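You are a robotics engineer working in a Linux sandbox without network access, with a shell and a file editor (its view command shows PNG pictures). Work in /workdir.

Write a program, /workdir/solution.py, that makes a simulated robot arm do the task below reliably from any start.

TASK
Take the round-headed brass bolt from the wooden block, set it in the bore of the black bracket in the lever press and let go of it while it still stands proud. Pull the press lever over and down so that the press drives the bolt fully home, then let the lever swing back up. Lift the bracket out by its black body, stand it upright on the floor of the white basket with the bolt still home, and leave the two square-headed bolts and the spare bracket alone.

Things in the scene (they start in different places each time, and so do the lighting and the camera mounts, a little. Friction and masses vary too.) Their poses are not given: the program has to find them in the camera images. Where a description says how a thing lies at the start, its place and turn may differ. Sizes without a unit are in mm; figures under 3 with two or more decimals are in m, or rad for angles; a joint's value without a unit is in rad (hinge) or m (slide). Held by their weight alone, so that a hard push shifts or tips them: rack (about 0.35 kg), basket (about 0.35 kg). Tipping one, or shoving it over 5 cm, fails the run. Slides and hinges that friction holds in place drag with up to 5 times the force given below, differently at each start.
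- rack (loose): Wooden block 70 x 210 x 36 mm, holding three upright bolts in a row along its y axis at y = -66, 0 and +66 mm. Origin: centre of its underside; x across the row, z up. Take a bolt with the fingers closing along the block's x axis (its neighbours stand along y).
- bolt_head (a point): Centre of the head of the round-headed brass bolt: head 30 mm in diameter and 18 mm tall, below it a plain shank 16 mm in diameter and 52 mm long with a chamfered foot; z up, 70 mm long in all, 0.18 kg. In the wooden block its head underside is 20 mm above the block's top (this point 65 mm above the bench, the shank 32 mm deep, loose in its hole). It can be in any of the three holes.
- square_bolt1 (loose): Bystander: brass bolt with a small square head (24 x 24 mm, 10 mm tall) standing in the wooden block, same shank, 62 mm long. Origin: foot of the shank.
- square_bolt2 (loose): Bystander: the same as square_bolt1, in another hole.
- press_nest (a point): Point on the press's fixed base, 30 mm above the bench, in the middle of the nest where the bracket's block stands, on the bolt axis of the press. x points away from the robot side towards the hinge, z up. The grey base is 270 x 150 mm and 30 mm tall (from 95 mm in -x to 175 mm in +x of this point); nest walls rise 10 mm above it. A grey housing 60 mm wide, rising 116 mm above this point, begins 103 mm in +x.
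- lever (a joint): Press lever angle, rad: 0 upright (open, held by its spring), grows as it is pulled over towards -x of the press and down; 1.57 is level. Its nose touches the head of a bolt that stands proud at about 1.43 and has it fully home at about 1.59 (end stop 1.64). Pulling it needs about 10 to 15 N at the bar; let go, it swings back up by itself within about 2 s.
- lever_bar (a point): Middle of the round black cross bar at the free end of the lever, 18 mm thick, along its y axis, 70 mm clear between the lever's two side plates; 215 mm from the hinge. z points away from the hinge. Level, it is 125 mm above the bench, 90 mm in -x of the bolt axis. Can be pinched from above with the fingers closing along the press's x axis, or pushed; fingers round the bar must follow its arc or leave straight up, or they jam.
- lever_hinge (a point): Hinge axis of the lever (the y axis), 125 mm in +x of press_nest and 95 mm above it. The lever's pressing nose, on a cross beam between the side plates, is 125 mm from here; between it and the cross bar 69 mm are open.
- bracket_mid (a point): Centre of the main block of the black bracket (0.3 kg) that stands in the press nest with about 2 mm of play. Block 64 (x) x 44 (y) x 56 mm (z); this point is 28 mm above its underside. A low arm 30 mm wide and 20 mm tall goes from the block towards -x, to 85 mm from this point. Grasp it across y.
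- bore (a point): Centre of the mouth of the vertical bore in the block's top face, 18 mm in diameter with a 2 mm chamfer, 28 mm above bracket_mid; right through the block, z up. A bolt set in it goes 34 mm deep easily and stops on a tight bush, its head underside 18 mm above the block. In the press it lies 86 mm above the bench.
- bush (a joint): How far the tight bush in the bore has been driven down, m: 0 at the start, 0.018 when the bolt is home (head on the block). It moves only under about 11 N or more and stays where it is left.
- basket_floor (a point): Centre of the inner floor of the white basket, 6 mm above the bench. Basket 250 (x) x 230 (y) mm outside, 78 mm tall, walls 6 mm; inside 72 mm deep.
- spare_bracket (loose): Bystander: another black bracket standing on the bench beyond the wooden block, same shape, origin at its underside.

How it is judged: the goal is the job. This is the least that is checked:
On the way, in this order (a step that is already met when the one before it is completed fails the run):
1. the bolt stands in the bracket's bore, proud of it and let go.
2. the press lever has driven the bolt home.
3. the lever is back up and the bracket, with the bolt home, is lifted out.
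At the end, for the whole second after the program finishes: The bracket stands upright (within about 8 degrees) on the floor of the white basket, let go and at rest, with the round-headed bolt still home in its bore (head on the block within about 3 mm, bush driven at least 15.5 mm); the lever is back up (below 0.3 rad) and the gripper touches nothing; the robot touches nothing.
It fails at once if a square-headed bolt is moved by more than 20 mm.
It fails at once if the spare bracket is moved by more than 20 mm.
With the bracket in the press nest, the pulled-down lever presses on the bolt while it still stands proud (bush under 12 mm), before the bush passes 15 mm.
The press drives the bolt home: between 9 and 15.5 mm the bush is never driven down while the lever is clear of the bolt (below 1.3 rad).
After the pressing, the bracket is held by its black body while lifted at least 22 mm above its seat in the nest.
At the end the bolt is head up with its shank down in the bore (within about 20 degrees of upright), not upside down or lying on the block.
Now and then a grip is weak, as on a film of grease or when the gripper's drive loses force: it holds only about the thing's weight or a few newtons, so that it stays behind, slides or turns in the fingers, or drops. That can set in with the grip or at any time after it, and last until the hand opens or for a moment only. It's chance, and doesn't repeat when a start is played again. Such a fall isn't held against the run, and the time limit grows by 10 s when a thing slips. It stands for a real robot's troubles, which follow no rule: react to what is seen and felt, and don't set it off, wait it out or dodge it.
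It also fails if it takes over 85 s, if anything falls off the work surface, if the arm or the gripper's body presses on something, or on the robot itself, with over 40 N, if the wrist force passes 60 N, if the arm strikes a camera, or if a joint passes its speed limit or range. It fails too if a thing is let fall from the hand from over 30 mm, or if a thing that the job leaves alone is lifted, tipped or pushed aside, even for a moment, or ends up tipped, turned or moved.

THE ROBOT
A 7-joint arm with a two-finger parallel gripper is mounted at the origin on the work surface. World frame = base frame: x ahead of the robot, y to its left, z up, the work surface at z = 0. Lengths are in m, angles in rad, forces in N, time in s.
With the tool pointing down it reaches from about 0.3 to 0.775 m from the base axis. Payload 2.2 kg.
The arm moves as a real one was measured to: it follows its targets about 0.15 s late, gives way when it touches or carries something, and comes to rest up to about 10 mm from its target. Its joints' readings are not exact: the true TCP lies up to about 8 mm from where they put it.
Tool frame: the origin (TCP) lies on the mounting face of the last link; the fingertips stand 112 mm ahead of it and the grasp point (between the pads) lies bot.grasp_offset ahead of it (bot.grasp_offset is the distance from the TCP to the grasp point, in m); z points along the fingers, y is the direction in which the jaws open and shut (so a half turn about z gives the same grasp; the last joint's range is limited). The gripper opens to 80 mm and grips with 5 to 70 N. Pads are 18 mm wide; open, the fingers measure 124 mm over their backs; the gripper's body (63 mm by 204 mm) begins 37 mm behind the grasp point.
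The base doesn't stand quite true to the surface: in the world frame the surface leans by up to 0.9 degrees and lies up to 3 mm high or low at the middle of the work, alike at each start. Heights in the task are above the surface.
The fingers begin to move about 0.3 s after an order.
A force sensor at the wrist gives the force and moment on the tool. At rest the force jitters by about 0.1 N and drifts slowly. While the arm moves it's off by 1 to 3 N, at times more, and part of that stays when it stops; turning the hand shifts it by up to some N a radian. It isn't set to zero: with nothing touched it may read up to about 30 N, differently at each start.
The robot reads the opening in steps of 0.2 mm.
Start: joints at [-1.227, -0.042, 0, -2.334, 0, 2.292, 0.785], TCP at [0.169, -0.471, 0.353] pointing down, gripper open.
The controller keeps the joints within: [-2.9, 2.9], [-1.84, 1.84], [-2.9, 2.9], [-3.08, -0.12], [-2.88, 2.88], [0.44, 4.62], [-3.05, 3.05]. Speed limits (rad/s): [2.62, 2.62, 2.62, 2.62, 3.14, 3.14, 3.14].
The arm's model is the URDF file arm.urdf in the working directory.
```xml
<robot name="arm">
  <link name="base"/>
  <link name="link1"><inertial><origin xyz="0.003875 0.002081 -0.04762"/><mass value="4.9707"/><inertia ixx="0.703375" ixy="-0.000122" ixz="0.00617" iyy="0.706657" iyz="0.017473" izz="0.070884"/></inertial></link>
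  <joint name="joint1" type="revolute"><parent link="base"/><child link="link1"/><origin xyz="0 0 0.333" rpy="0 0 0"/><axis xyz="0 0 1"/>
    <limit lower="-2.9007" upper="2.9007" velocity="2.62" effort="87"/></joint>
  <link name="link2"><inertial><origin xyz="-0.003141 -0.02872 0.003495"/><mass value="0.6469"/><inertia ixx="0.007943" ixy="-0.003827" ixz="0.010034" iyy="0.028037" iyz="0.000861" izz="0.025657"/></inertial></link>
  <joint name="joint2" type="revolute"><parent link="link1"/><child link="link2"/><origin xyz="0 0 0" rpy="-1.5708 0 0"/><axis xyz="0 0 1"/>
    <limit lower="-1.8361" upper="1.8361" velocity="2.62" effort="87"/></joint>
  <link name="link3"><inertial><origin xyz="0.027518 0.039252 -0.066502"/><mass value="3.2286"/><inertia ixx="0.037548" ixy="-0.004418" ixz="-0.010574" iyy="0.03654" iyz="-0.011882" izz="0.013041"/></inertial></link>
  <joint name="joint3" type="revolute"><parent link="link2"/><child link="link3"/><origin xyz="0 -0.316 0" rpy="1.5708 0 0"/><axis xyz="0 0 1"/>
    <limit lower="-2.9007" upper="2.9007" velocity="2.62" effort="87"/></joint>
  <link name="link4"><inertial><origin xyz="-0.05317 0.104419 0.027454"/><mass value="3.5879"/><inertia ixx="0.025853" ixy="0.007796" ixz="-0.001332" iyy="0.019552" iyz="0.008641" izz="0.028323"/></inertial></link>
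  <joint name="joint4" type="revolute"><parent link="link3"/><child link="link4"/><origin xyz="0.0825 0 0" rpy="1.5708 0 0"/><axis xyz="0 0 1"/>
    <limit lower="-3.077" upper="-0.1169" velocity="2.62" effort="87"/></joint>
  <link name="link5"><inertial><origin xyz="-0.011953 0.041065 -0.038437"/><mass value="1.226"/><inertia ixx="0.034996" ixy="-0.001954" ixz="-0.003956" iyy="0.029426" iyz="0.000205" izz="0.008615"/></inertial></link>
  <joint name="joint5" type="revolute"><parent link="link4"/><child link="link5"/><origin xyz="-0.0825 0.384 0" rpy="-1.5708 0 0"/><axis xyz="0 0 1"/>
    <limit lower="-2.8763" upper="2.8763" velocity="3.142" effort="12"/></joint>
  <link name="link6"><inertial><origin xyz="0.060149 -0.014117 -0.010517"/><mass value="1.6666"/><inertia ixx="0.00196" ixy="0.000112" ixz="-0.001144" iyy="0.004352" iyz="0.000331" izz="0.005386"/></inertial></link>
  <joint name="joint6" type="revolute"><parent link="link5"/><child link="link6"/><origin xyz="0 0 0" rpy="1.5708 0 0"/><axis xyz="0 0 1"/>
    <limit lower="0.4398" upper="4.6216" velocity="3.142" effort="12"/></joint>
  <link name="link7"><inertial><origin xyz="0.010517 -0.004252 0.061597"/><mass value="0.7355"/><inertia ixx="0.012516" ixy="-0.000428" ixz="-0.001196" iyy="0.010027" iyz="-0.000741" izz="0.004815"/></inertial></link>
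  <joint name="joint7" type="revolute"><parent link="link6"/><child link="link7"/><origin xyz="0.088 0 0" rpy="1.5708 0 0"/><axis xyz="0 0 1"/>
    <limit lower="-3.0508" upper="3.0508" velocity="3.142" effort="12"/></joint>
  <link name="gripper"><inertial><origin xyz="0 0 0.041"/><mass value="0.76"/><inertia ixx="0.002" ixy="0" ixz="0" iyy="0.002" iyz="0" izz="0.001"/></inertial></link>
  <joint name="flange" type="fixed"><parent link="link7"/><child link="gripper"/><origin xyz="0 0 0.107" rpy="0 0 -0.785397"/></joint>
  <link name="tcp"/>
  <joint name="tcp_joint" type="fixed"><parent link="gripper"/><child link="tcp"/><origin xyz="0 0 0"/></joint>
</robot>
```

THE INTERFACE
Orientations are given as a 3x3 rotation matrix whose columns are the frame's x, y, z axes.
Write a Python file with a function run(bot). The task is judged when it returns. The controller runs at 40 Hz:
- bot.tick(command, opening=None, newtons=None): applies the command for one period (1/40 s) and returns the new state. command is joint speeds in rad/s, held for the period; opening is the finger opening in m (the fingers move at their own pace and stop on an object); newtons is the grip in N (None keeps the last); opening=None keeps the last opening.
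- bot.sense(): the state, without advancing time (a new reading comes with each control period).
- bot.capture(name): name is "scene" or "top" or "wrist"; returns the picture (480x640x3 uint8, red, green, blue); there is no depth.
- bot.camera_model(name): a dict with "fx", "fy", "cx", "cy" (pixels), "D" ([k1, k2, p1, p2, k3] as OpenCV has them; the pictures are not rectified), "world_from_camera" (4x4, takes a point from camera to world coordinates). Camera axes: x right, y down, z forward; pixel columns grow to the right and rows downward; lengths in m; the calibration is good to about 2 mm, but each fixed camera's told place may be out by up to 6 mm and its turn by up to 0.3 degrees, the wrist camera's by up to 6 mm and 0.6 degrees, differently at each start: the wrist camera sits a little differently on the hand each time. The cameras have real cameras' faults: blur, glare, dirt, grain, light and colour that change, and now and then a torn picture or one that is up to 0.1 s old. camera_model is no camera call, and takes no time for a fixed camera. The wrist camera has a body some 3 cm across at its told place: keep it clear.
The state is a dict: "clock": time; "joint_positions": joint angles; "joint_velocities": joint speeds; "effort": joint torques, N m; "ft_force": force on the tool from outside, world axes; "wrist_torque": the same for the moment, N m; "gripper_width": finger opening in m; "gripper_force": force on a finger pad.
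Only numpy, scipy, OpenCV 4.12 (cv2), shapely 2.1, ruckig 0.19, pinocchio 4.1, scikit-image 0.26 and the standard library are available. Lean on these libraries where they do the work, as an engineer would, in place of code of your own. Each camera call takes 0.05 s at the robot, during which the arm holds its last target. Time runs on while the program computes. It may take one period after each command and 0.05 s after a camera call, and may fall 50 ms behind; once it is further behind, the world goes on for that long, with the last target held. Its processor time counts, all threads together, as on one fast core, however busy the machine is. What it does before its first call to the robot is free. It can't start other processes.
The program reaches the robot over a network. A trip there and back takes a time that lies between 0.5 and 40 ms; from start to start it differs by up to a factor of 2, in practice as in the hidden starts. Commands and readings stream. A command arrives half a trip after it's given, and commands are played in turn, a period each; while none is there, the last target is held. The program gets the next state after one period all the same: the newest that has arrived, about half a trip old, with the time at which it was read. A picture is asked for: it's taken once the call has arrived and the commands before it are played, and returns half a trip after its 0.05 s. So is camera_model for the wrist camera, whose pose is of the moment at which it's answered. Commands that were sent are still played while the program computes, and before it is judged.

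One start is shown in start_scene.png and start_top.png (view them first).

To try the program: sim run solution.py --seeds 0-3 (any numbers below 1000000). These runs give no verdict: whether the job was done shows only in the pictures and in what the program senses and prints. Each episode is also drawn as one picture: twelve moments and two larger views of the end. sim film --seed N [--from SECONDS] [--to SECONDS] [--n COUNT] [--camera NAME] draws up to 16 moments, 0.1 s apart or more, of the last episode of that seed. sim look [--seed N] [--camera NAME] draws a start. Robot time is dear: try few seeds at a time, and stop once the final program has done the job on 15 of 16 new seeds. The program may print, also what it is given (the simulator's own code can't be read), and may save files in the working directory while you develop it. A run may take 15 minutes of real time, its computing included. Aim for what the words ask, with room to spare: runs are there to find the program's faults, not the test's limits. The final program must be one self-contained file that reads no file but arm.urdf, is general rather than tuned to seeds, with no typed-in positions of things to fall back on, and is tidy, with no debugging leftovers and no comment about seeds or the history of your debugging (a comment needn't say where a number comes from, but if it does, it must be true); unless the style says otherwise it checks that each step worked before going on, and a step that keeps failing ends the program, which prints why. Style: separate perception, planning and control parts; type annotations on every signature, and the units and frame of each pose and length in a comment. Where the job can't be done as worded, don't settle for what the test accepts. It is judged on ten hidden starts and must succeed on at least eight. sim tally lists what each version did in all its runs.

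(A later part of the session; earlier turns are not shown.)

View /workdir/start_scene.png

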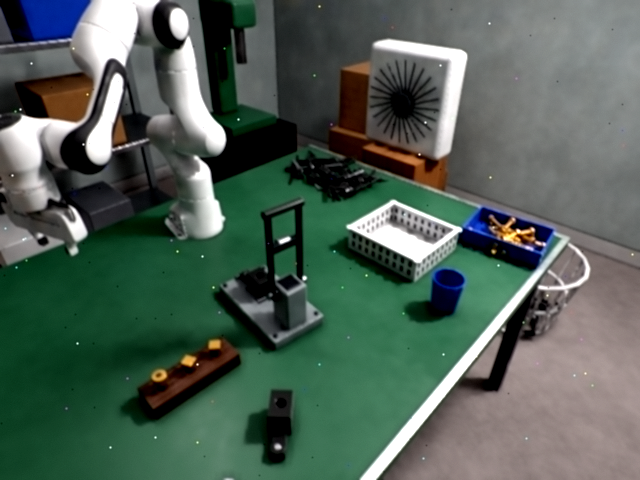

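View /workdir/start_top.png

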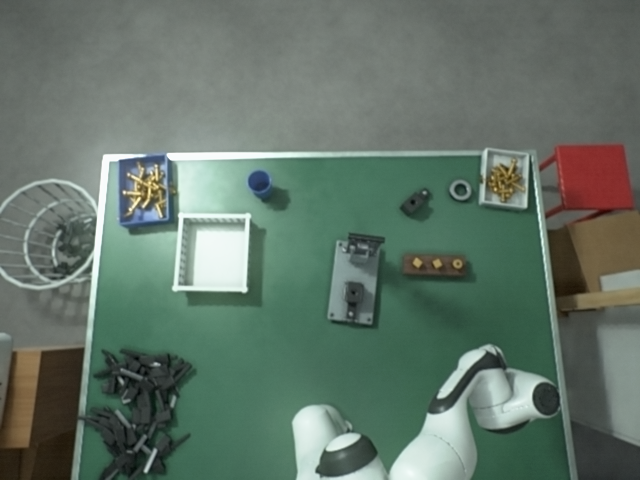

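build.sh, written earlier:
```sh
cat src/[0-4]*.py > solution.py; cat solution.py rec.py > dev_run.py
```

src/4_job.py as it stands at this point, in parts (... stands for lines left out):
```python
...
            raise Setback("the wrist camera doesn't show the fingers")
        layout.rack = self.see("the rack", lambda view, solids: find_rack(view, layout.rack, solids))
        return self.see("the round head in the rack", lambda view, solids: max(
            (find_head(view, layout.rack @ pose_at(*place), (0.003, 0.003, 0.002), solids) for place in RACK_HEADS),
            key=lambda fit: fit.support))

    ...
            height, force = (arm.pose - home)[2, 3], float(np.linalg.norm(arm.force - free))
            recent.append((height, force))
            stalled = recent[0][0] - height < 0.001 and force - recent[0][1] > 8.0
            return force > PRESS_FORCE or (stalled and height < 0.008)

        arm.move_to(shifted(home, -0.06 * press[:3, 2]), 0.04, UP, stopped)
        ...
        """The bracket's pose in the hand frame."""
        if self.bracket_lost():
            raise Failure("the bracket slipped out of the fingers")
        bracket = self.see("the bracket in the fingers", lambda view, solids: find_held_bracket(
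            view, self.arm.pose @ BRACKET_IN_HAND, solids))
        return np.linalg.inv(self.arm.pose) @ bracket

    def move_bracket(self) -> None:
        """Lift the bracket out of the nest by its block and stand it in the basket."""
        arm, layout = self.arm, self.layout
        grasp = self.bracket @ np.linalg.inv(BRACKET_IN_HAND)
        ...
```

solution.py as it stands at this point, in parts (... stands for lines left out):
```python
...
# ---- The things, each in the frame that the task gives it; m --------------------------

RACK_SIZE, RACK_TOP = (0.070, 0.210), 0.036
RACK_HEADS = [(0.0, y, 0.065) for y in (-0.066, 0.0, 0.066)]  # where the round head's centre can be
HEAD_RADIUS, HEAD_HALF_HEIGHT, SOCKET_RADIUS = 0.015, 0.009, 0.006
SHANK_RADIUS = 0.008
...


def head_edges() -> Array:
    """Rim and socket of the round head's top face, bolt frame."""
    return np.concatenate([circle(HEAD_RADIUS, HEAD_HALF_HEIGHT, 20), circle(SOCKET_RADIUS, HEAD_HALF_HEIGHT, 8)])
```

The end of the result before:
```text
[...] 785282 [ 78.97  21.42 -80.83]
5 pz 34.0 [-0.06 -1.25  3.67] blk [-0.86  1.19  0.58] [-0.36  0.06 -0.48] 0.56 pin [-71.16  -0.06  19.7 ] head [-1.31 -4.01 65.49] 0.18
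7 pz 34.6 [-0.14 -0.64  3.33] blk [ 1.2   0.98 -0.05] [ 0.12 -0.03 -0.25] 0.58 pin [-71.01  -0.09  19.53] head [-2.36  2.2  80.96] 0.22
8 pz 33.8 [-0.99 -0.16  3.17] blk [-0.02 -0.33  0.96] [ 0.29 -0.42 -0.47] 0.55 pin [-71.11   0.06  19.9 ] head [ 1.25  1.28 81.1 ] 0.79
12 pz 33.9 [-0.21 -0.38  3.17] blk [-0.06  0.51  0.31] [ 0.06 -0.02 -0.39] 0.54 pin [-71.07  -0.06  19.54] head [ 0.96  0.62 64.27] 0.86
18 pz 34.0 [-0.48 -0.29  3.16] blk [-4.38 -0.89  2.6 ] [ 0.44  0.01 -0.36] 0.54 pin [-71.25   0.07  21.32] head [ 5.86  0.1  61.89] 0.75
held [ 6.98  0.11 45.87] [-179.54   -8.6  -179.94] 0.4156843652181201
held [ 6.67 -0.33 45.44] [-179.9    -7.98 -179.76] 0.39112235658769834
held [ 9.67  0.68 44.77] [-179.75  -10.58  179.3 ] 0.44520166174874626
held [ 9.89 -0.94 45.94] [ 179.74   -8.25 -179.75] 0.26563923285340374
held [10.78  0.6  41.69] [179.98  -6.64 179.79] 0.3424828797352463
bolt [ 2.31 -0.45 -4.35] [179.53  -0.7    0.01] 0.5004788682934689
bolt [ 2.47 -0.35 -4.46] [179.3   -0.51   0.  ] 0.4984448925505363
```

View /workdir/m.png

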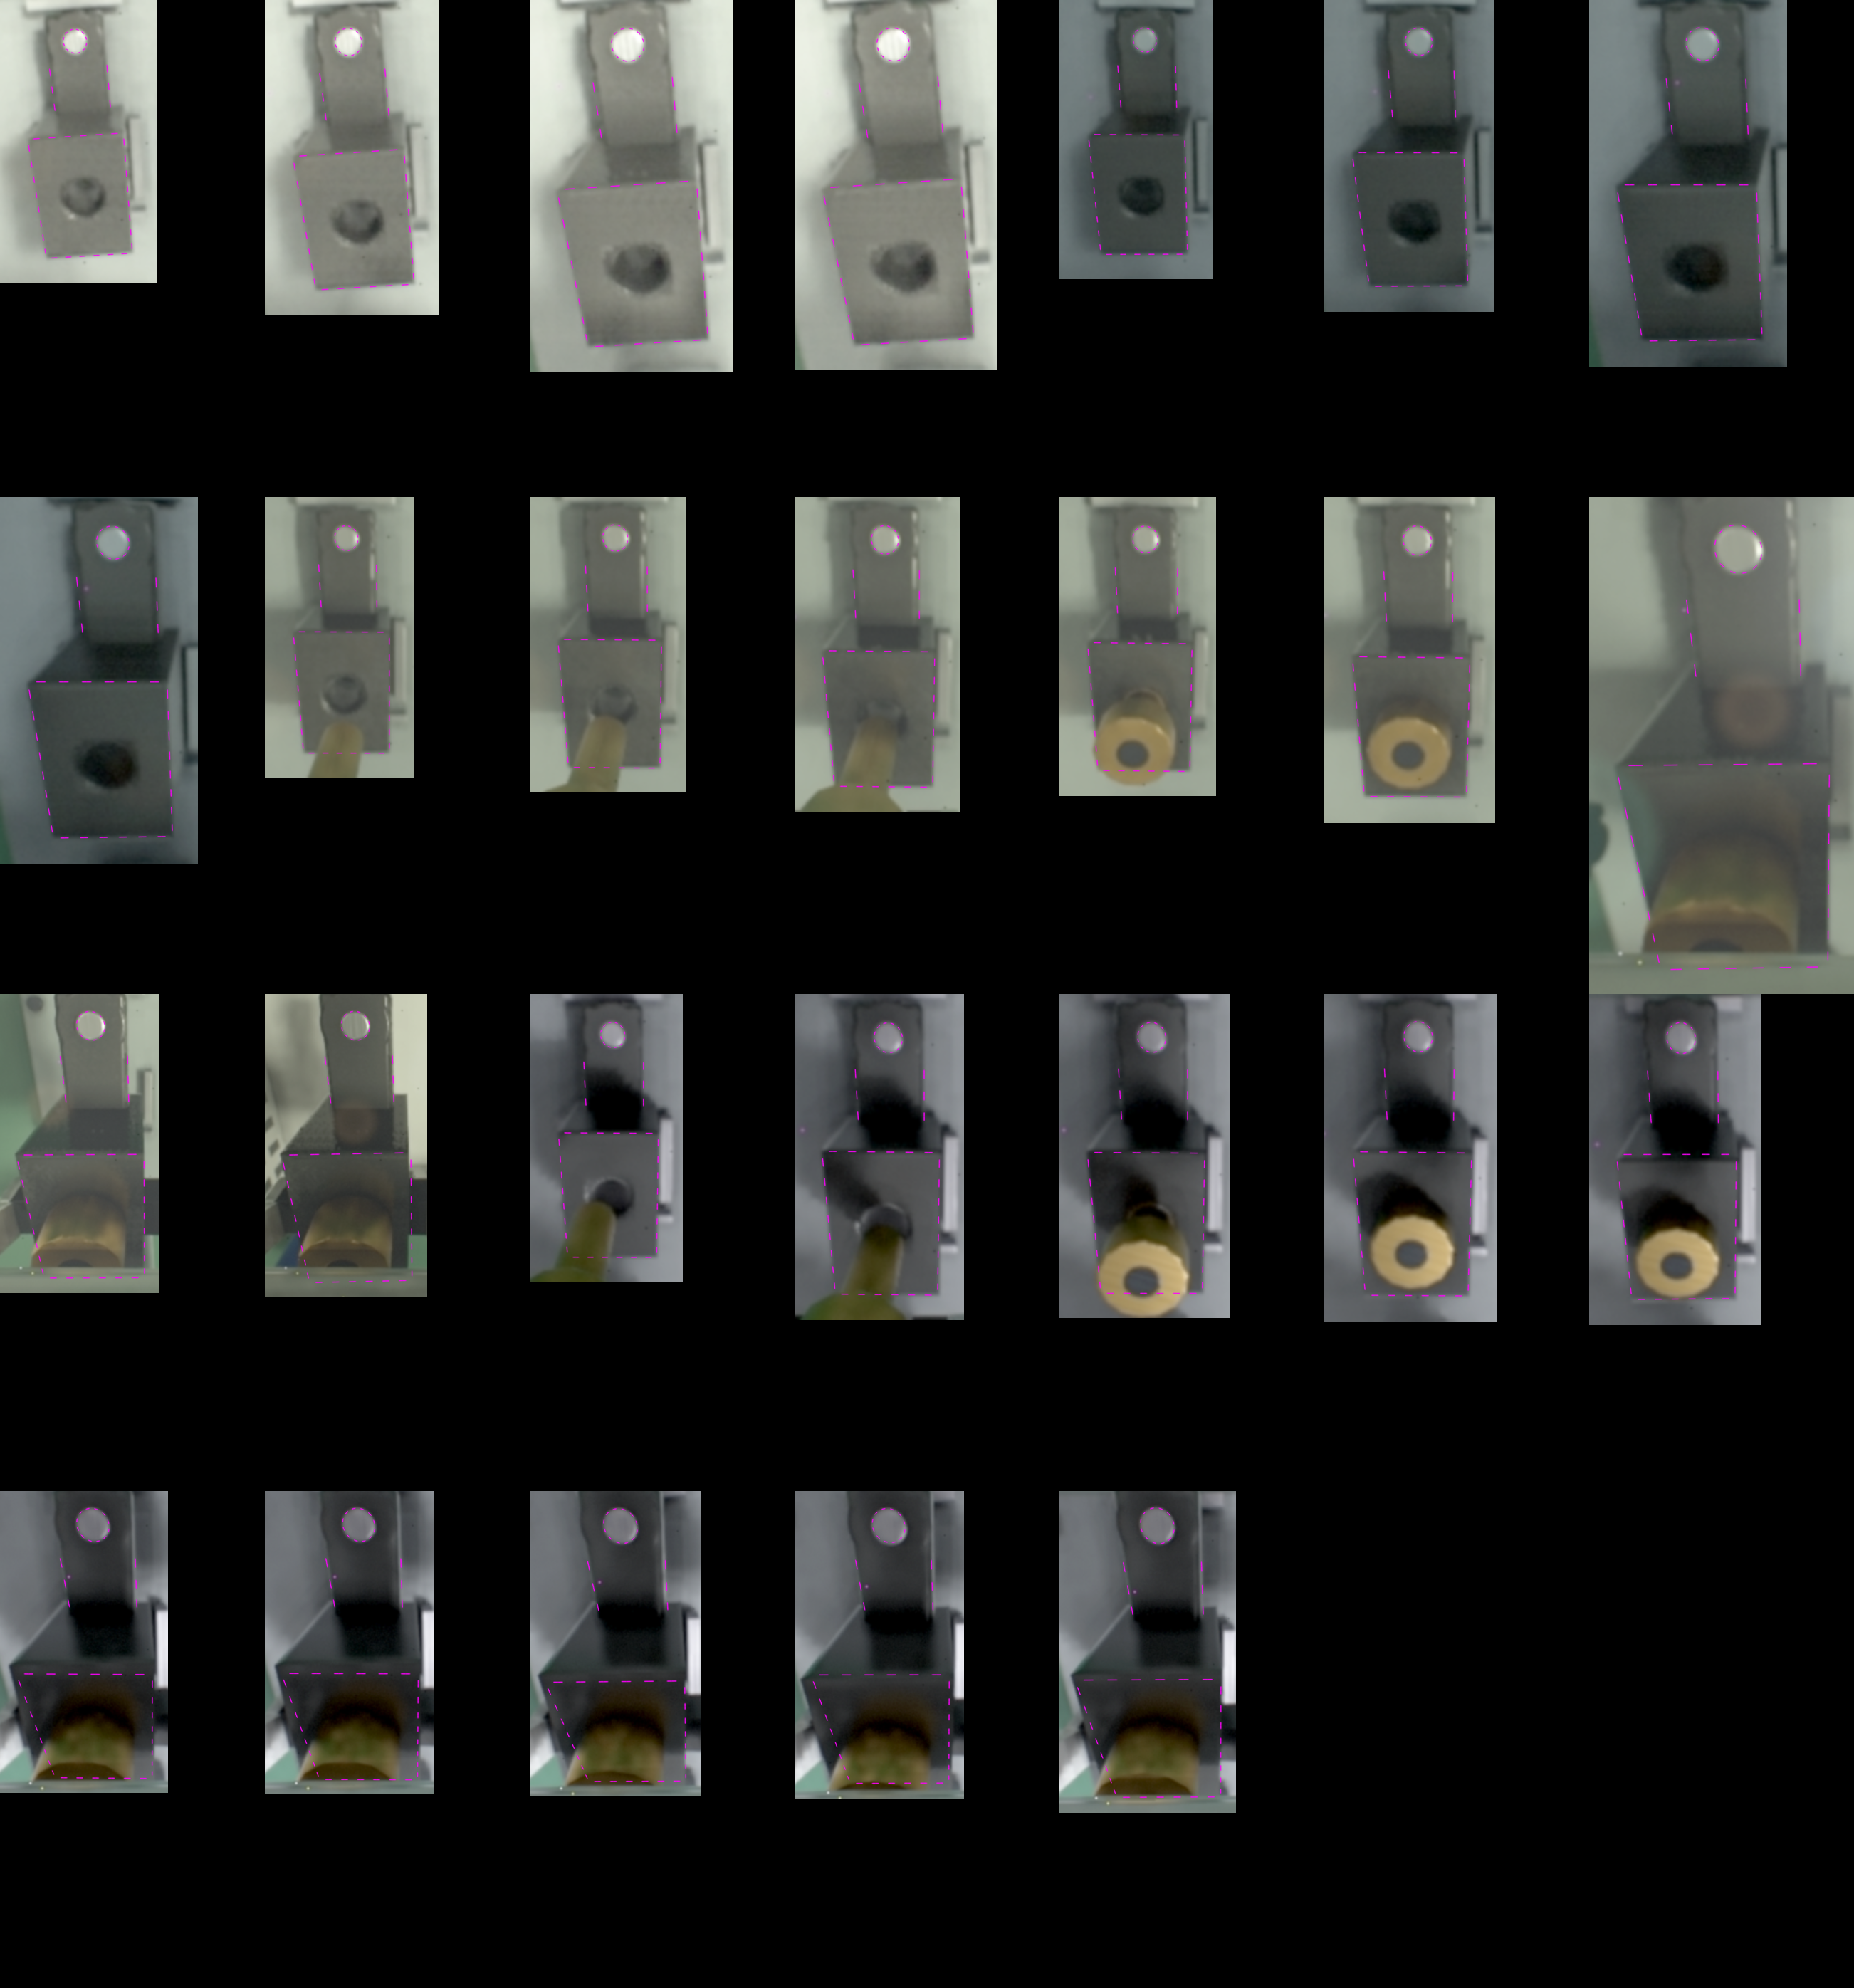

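```bash
cd /workdir; python - <<'E'
s=open('src/4_job.py').read()
s=s.replace('''        bracket = self.see("the bracket in the fingers", lambda view, solids: find_held_bracket(
            view, self.arm.pose @ BRACKET_IN_HAND, solids))
        return np.linalg.inv(self.arm.pose) @ bracket''','''        try:
            bracket = self.see("the bracket in the fingers", lambda view, solids: find_held_bracket(
                view, self.arm.pose @ BRACKET_IN_HAND, solids))
        except Setback:
            pass
        return BRACKET_IN_HAND''')
s=s.replace("(0.003, 0.003, 0.002), solids) for place","(0.003, 0.003, 0.003), solids) for place").replace("height < 0.008","height < 0.01")
open('src/4_job.py','w').write(s)
E
sh build.sh; sim run dev_run.py --seeds 3-8
```

```text
seed 3: ran (37.35 s, 0.59 s of it while the program computed)
  peaks (forces smoothed over 0.04 s; joint_speed as a share of its limit): {'wrist_N': 35.86, 'joint_speed': 0.61}
  printed:
      0.0 s  done: find the rack, the press and the basket
      8.6 s     the bolt in the fingers [ 2.  -0.4 -3.5] [179.7  -0.5   0. ] 0.52
      8.7 s  DBG miss [  7.1   3.7 -21.5]
      9.5 s     the bolt in the fingers [ 2.3 -0.2 -3.7] [179.6  -0.2   0. ] 0.51
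      9.7 s  DBG miss [ 0.2 -0.  -0.3]
     11.9 s  DBG short 1.0 [-0.   0.3 -0. ]
     13.6 s  DBG head [ 1.9  0.5 16.6]
     13.6 s  done: set the bolt in the bore
     15.1 s  DBG bar [2.1 2.4 2. ]
     20.9 s  DBG pressed [ 3.1 33.4]
     23.9 s  DBG bar [1.9 2.2 2.2]
     23.9 s  done: let the lever back up
     25.7 s  DBG head [ 1.2  0.  -1.5]
     25.7 s  done: press the bolt home
     27.4 s  DBG grip 0.043680000000000004 69.86362718045712
     28.6 s     the bracket in the fingers [ 3.2 -0.8 44.4] [ 179.4   -2.6 -179.3] 0.39
     31.7 s     the bracket in the fingers [ 4.2 -0.7 49.9] [-179.9   -4.4 -179.7] 0.33
     31.9 s     the bracket in the fingers [ 4.1 -0.9 49.6] [ 179.9   -4.2 -179.5] 0.32
     32.1 s     the bracket in the fingers [ 4.1 -0.7 49.5] [ 179.2   -4.1 -179.8] 0.32
     33.9 s  DBG placed [550.7 347.4  10. ]
     35.9 s     the bracket upright in the basket [550.6 345.4   9.9] [0.1 0.1 5.6] 0.79
     35.9 s  done: stand the bracket in the basket
    LOG d/log_785282.pkl
seed 4: ran (36.34 s, 0.35 s of it while the program computed)
  peaks (forces smoothed over 0.04 s; joint_speed as a share of its limit): {'wrist_N': 31.75, 'joint_speed': 0.61}
  printed:
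      0.0 s  done: find the rack, the press and the basket
      8.4 s     the bolt in the fingers [ 1.3 -0.6 -2.5] [179.6   0.6   0. ] 0.56
      8.5 s  DBG miss [ 14.7   1.2 -20.5]
      9.3 s     the bolt in the fingers [ 1.  -0.7 -2.3] [179.9   0.4  -0. ] 0.51
      9.5 s  DBG miss [-0.8  0.4  0.3]
     11.6 s  DBG short 0.7 [-0.1  0.3 -0. ]
     13.3 s  DBG head [-2.2  1.  16. ]
     13.3 s  done: set the bolt in the bore
     14.9 s  DBG bar [1.  3.9 2. ]
     20.7 s  DBG pressed [ 1.9 28.9]
     23.8 s  DBG bar [1.4 3.7 2. ]
     23.8 s  done: let the lever back up
     25.6 s  DBG head [-1.7  0.5 -0.6]
     25.6 s  done: press the bolt home
     27.3 s  DBG grip 0.043680000000000004 69.7740209818403
     28.5 s     the bracket in the fingers [ 2.   1.  44.6] [-180.     0.3  179.4] 0.58
     31.5 s     the bracket in the fingers [ 2.3  0.4 44.8] [179.9  -0.2 179.6] 0.55
     33.0 s  DBG placed [514.9 352.2  11.5]
     35.0 s     the bracket upright in the basket [514.8 349.2  10.3] [-1.5 -0.6 -6.6] 0.75
     35.0 s  done: stand the bracket in the basket
    LOG d/log_578923.pkl
seed 5: ran (37.52 s, 0.42 s of it while the program computed)
  peaks (forces smoothed over 0.04 s; joint_speed as a share of its limit): {'wrist_N': 32.25, 'joint_speed': 0.61}
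  printed:
      0.0 s  done: find the rack, the press and the basket
      8.7 s     the bolt in the fingers [ 1.7 -0.5 -3.3] [-179.6   -0.3   -0. ] 0.56
      8.8 s  DBG miss [  5.1  -0.9 -21.1]
      9.6 s     the bolt in the fingers [ 2.2 -0.4 -3.8] [-179.8    0.    -0. ] 0.53
      9.7 s  DBG miss [ 0.2 -0.3 -0.7]
     12.2 s  DBG short -0.1 [-0.2 -0.1  0.3]
     13.9 s  DBG head [ 2.4 -0.2 15.7]
     13.9 s  done: set the bolt in the bore
     15.5 s  DBG bar [ 1.5 -6.2  3.9]
     21.3 s  DBG pressed [ 3.3 29.2]
     24.6 s  DBG bar [ 1.3 -6.3  3.9]
     24.6 s  done: let the lever back up
     26.4 s  DBG head [ 1.3 -0.4 -1.2]
     26.4 s  done: press the bolt home
     28.2 s  DBG grip 0.043680000000000004 69.9905651807785
     29.4 s     the bracket in the fingers [ 1.  -0.3 40.5] [ 179.3    2.3 -179.9] 0.50
     32.4 s     the bracket in the fingers [ 1.4 -0.1 41.9] [ 179.9    0.9 -179.8] 0.50
     34.1 s  DBG placed [502.2 409.3   9.5]
     36.1 s     the bracket upright in the basket [502.  408.   10.3] [0.1 0.1 8.5] 0.81
     36.1 s  done: stand the bracket in the basket
    LOG d/log_702459.pkl
seed 6: ran (37.78 s, 0.41 s of it while the program computed)
  peaks (forces smoothed over 0.04 s; joint_speed as a share of its limit): {'wrist_N': 32.61, 'joint_speed': 0.62}
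  printed:
      0.0 s  done: find the rack, the press and the basket
      8.4 s     the bolt in the fingers [ 1.2 -0.2 -0.4] [-179.4    0.    -0. ] 0.53
      8.6 s  DBG miss [ 13.5   1.1 -18. ]
      9.3 s     the bolt in the fingers [ 1.3 -0.2 -0.4] [-179.5   -0.3    0. ] 0.46
      9.5 s  DBG miss [-0.5  0.4  0.1]
     12.1 s  DBG short 1.3 [0.3 0.3 0. ]
     13.8 s  DBG head [-2.  -0.2 16.4]
     13.8 s  done: set the bolt in the bore
     15.3 s  DBG bar [ 0.3 -4.5  2.8]
     21.1 s  DBG pressed [ 1.9 29.6]
     24.5 s  DBG bar [-0.2 -4.7  2.9]
     24.5 s  done: let the lever back up
     26.3 s  DBG head [-1.3 -0.  -0.1]
     26.3 s  done: press the bolt home
     28.1 s  DBG grip 0.043680000000000004 69.96938556432724
     29.2 s     the bracket in the fingers [ 1.1  0.1 42.5] [ 179.9    2.4 -179.8] 0.47
     32.7 s     the bracket in the fingers [ 2.2 -0.7 44.7] [-180.    -0.6 -179.4] 0.42
     34.4 s  DBG placed [416.6 377.2  10.2]
     36.4 s     the bracket upright in the basket [416.6 376.3  10.5] [ 0.1 -0.5 -9.2] 0.78
     36.4 s  done: stand the bracket in the basket
    LOG d/log_817114.pkl
seed 7: ran (37.27 s, 0.59 s of it while the program computed)
  peaks (forces smoothed over 0.04 s; joint_speed as a share of its limit): {'wrist_N': 32.75, 'joint_speed': 0.61}
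  printed:
      0.0 s  done: find the rack, the press and the basket
      8.9 s     the bolt in the fingers [ 1.7 -0.8 -2.9] [179.8  -0.7   0. ] 0.61
      9.1 s  DBG miss [ 10.5   1.3 -21. ]
      9.8 s     the bolt in the fingers [ 1.6 -0.8 -2.7] [179.9  -0.6   0. ] 0.53
     10.0 s  DBG miss [-0.4  0.7  0.7]
     12.2 s  DBG short 0.6 [0.2 0.  0. ]
     13.8 s  DBG head [-0.3  0.6 15.7]
     13.8 s  done: set the bolt in the bore
     15.4 s  DBG bar [-4.4  3.8  5. ]
     21.1 s  DBG pressed [ 2.  30.2]
     24.2 s  DBG bar [-4.1  3.8  5.1]
     24.2 s  done: let the lever back up
     25.9 s  DBG head [ 0.7  0.6 -2.5]
     25.9 s  done: press the bolt home
     27.7 s  DBG grip 0.043680000000000004 69.61508849286474
     28.9 s     the bracket in the fingers [ 2.   0.9 42.6] [179.8   0.8 179.2] 0.40
     32.3 s     the bracket in the fingers [ 2.8  0.2 44.2] [179.7  -1.1 179.8] 0.38
     33.9 s  DBG placed [498.5 399.7  10.1]
     35.9 s     the bracket upright in the basket [498.8 396.4   7.4] [-1.3  0.8 -1.2] 0.60
     35.9 s  done: stand the bracket in the basket
    LOG d/log_539167.pkl
seed 8: ran (36.93 s, 0.42 s of it while the program computed)
  peaks (forces smoothed over 0.04 s; joint_speed as a share of its limit): {'wrist_N': 35.75, 'joint_speed': 0.62}
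  printed:
      0.0 s  done: find the rack, the press and the basket
      8.9 s     the bolt in the fingers [ 2.2 -1.1  4. ] [179.8  -0.3  -0. ] 0.56
      9.1 s  DBG miss [  9.2   4.3 -13.4]
      9.8 s     the bolt in the fingers [ 2.5 -1.1  3.7] [-180.    -0.3   -0. ] 0.57
      9.9 s  DBG miss [-0.1  0.3 -0.1]
     12.0 s  DBG short 0.4 [ 0.3  0.  -0.1]
     13.8 s  DBG head [ 1.8  0.4 14.6]
     13.8 s  done: set the bolt in the bore
     15.3 s  DBG bar [ 2.8 -4.9  1.8]
     21.0 s  DBG pressed [ 2.5 33.7]
     24.0 s  DBG bar [ 3.2 -5.3  1.7]
     24.0 s  done: let the lever back up
     25.8 s  DBG head [ 1.3  0.1 -1.7]
     25.8 s  done: press the bolt home
     27.6 s  DBG grip 0.043680000000000004 69.9553795158863
     28.8 s     the bracket in the fingers [ 2.4 -0.4 43.8] [ 179.7   -1.7 -179.7] 0.51
     31.9 s     the bracket in the fingers [ 1.4  0.8 42.4] [-179.2    1.   179.3] 0.58
     33.5 s  DBG placed [515.4 365.2  10.5]
     35.5 s     the bracket upright in the basket [515.9 364.   10. ] [-0.  -0.2  2.9] 0.80
     35.5 s  done: stand the bracket in the basket
    LOG d/log_851332.pkl
seed 3 drawn, picture: /workdir/pics/film_11_3.png
seed 4 drawn, picture: /workdir/pics/film_11_4.png
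seed 5 drawn, picture: /workdir/pics/film_11_5.png
seed 6 drawn, picture: /workdir/pics/film_11_6.png
seed 7 drawn, picture: /workdir/pics/film_11_7.png
seed 8 drawn, picture: /workdir/pics/film_11_8.png
6 run
```

View /workdir/pics/film_11_8.png

```bash
cd /workdir; cat > t.py <<'E'
exec(open('dev.py').read())
ims=[]
for name in '785282 578923 702459 817114 539167 851332'.split():
    d=load(name)
    for n in d['notes']:
        t,nm,T,sup,i,mount=n
        if 'round' in nm or nm=='the rack': print(name,nm,T[:3,3]*1000,np.degrees(pin.rpy.matrixToRpy(T[:3,:3])),'%.2f'%sup)
    k=0
    for key,E in (('the round head',lambda v,T:head_edges()),('the bolt in the fingers',bolt_edges),('the bolt in the bore',lambda v,T:head_edges()),('the bracket in the fingers',lambda v,T:np.concatenate([bracket_edges(),head_edges()+HEAD_HOME]))):
        t,nm,T,sup,i,mount=[n for n in d['notes'] if n[1]==key][0]
        p=d['pics'][i]; v=View(prep(p[1]),d['model'],KIN.pose(p[2]['joint_positions'])@mount)
        c=draw(v,[apply(T,E(v,T))],S=1); ims.append(draw(v,[apply(T,E(v,T))],S=min(6,480/c.shape[0],330/c.shape[1])))
    print([round(x[3]['gripper_force']) for x in d['ticks'][180:480:10]])
tile([ims[j*4+k] for k in range(4) for j in range(6)],6)
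E
python t.py
```

View /workdir/m.png

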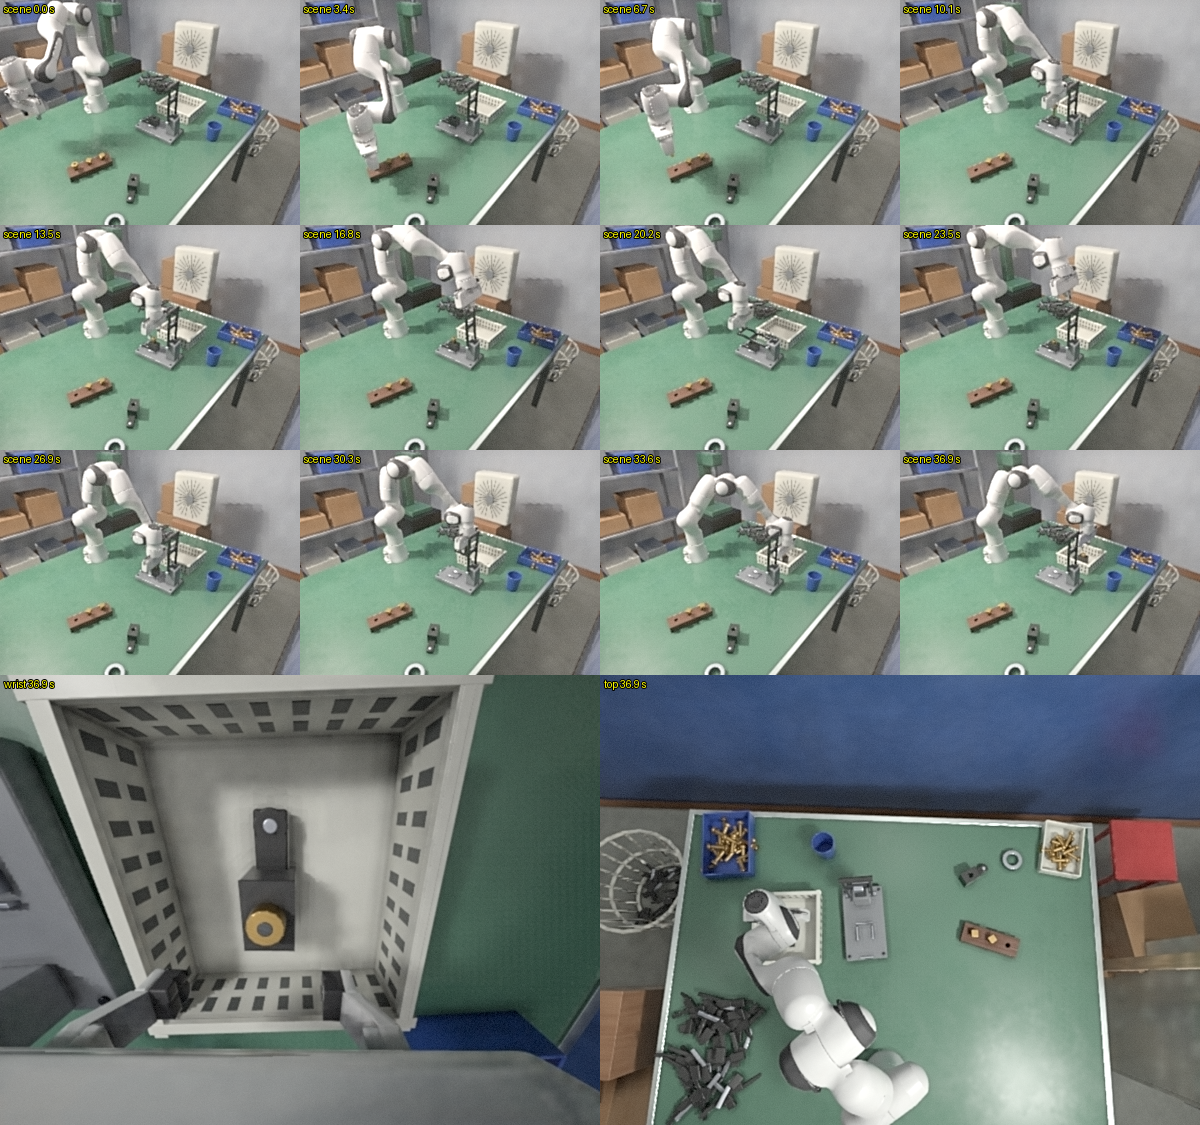

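```text
785282 the rack [ 436.73 -268.65    9.47] [-1.44 -0.32 -0.47] 0.87
785282 the round head in the rack [ 435.95 -334.06   74.22] [-1.33 -0.11 -0.47] 0.55
785282 the round head [ 433.4  -333.96   71.8 ] [-1.95  0.31 -0.48] 0.65
[50, 50, 50, 50, 50, 50, 50, 50, 50, 50, 50, 50, 50, 50, 50, 50, 50, 50, 50, 50, 50, 50, 50, 50, 50, 50, 50, 20, 0, 0]
578923 the rack [ 654.73 -226.47    8.16] [-2.27  0.    6.78] 0.69
578923 the round head in the rack [ 654.96 -226.07   70.04] [-1.66 -0.13  6.78] 0.81
578923 the round head [ 654.68 -224.7    70.98] [-2.03 -0.43  6.79] 0.60
[50, 50, 50, 50, 50, 50, 50, 50, 50, 50, 50, 50, 50, 50, 50, 50, 50, 50, 50, 50, 50, 50, 50, 50, 50, 50, 20, 0, 0, 0]
702459 the rack [ 560.63 -313.59   10.28] [-0.97  0.14 12.83] 0.94
702459 the round head in the rack [ 545.73 -248.09   68.72] [-0.9  -0.06 12.83] 0.87
702459 the round head [ 548.02 -247.88   70.06] [-1.49  0.09 12.83] 0.76
[0, 50, 50, 50, 50, 50, 50, 50, 50, 50, 50, 50, 50, 50, 50, 50, 50, 50, 50, 50, 50, 50, 50, 50, 50, 50, 50, 50, 20, 0]
817114 the rack [ 464.91 -285.95    9.84] [-1.21  0.12 15.  ] 0.70
817114 the round head in the rack [ 482.28 -348.94   74.81] [-1.19  0.01 15.  ] 0.62
817114 the round head [ 480.2  -348.41   73.16] [-0.98 -0.01 15.  ] 0.71
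[0, 16, 50, 50, 50, 50, 50, 50, 50, 50, 50, 50, 50, 50, 50, 50, 50, 50, 50, 50, 50, 50, 50, 50, 50, 50, 50, 50, 20, 0]
539167 the rack [ 547.65 -323.57   10.34] [-1.43 -0.17 10.49] 0.73
539167 the round head in the rack [ 559.58 -387.72   74.89] [-1.48  0.09 10.48] 0.66
539167 the round head [ 556.3  -387.98   72.06] [-1.7   0.34 10.48] 0.73
[0, 50, 50, 50, 50, 50, 50, 50, 50, 50, 50, 50, 50, 50, 50, 50, 50, 50, 50, 50, 50, 50, 50, 50, 50, 50, 50, 20, 0, 0]
851332 the rack [ 469.27 -377.85   11.08] [ -1.53  -0.34 -15.23] 0.81
851332 the round head in the rack [ 451.35 -441.65   75.23] [ -1.31  -0.52 -15.23] 0.77
851332 the round head [ 447.57 -440.8    72.16] [ -1.9   -0.45 -15.23] 0.85
[50, 50, 50, 50, 50, 50, 50, 50, 50, 50, 50, 50, 50, 50, 50, 50, 50, 50, 50, 50, 50, 50, 50, 50, 50, 50, 50, 20, 0, 0]
```

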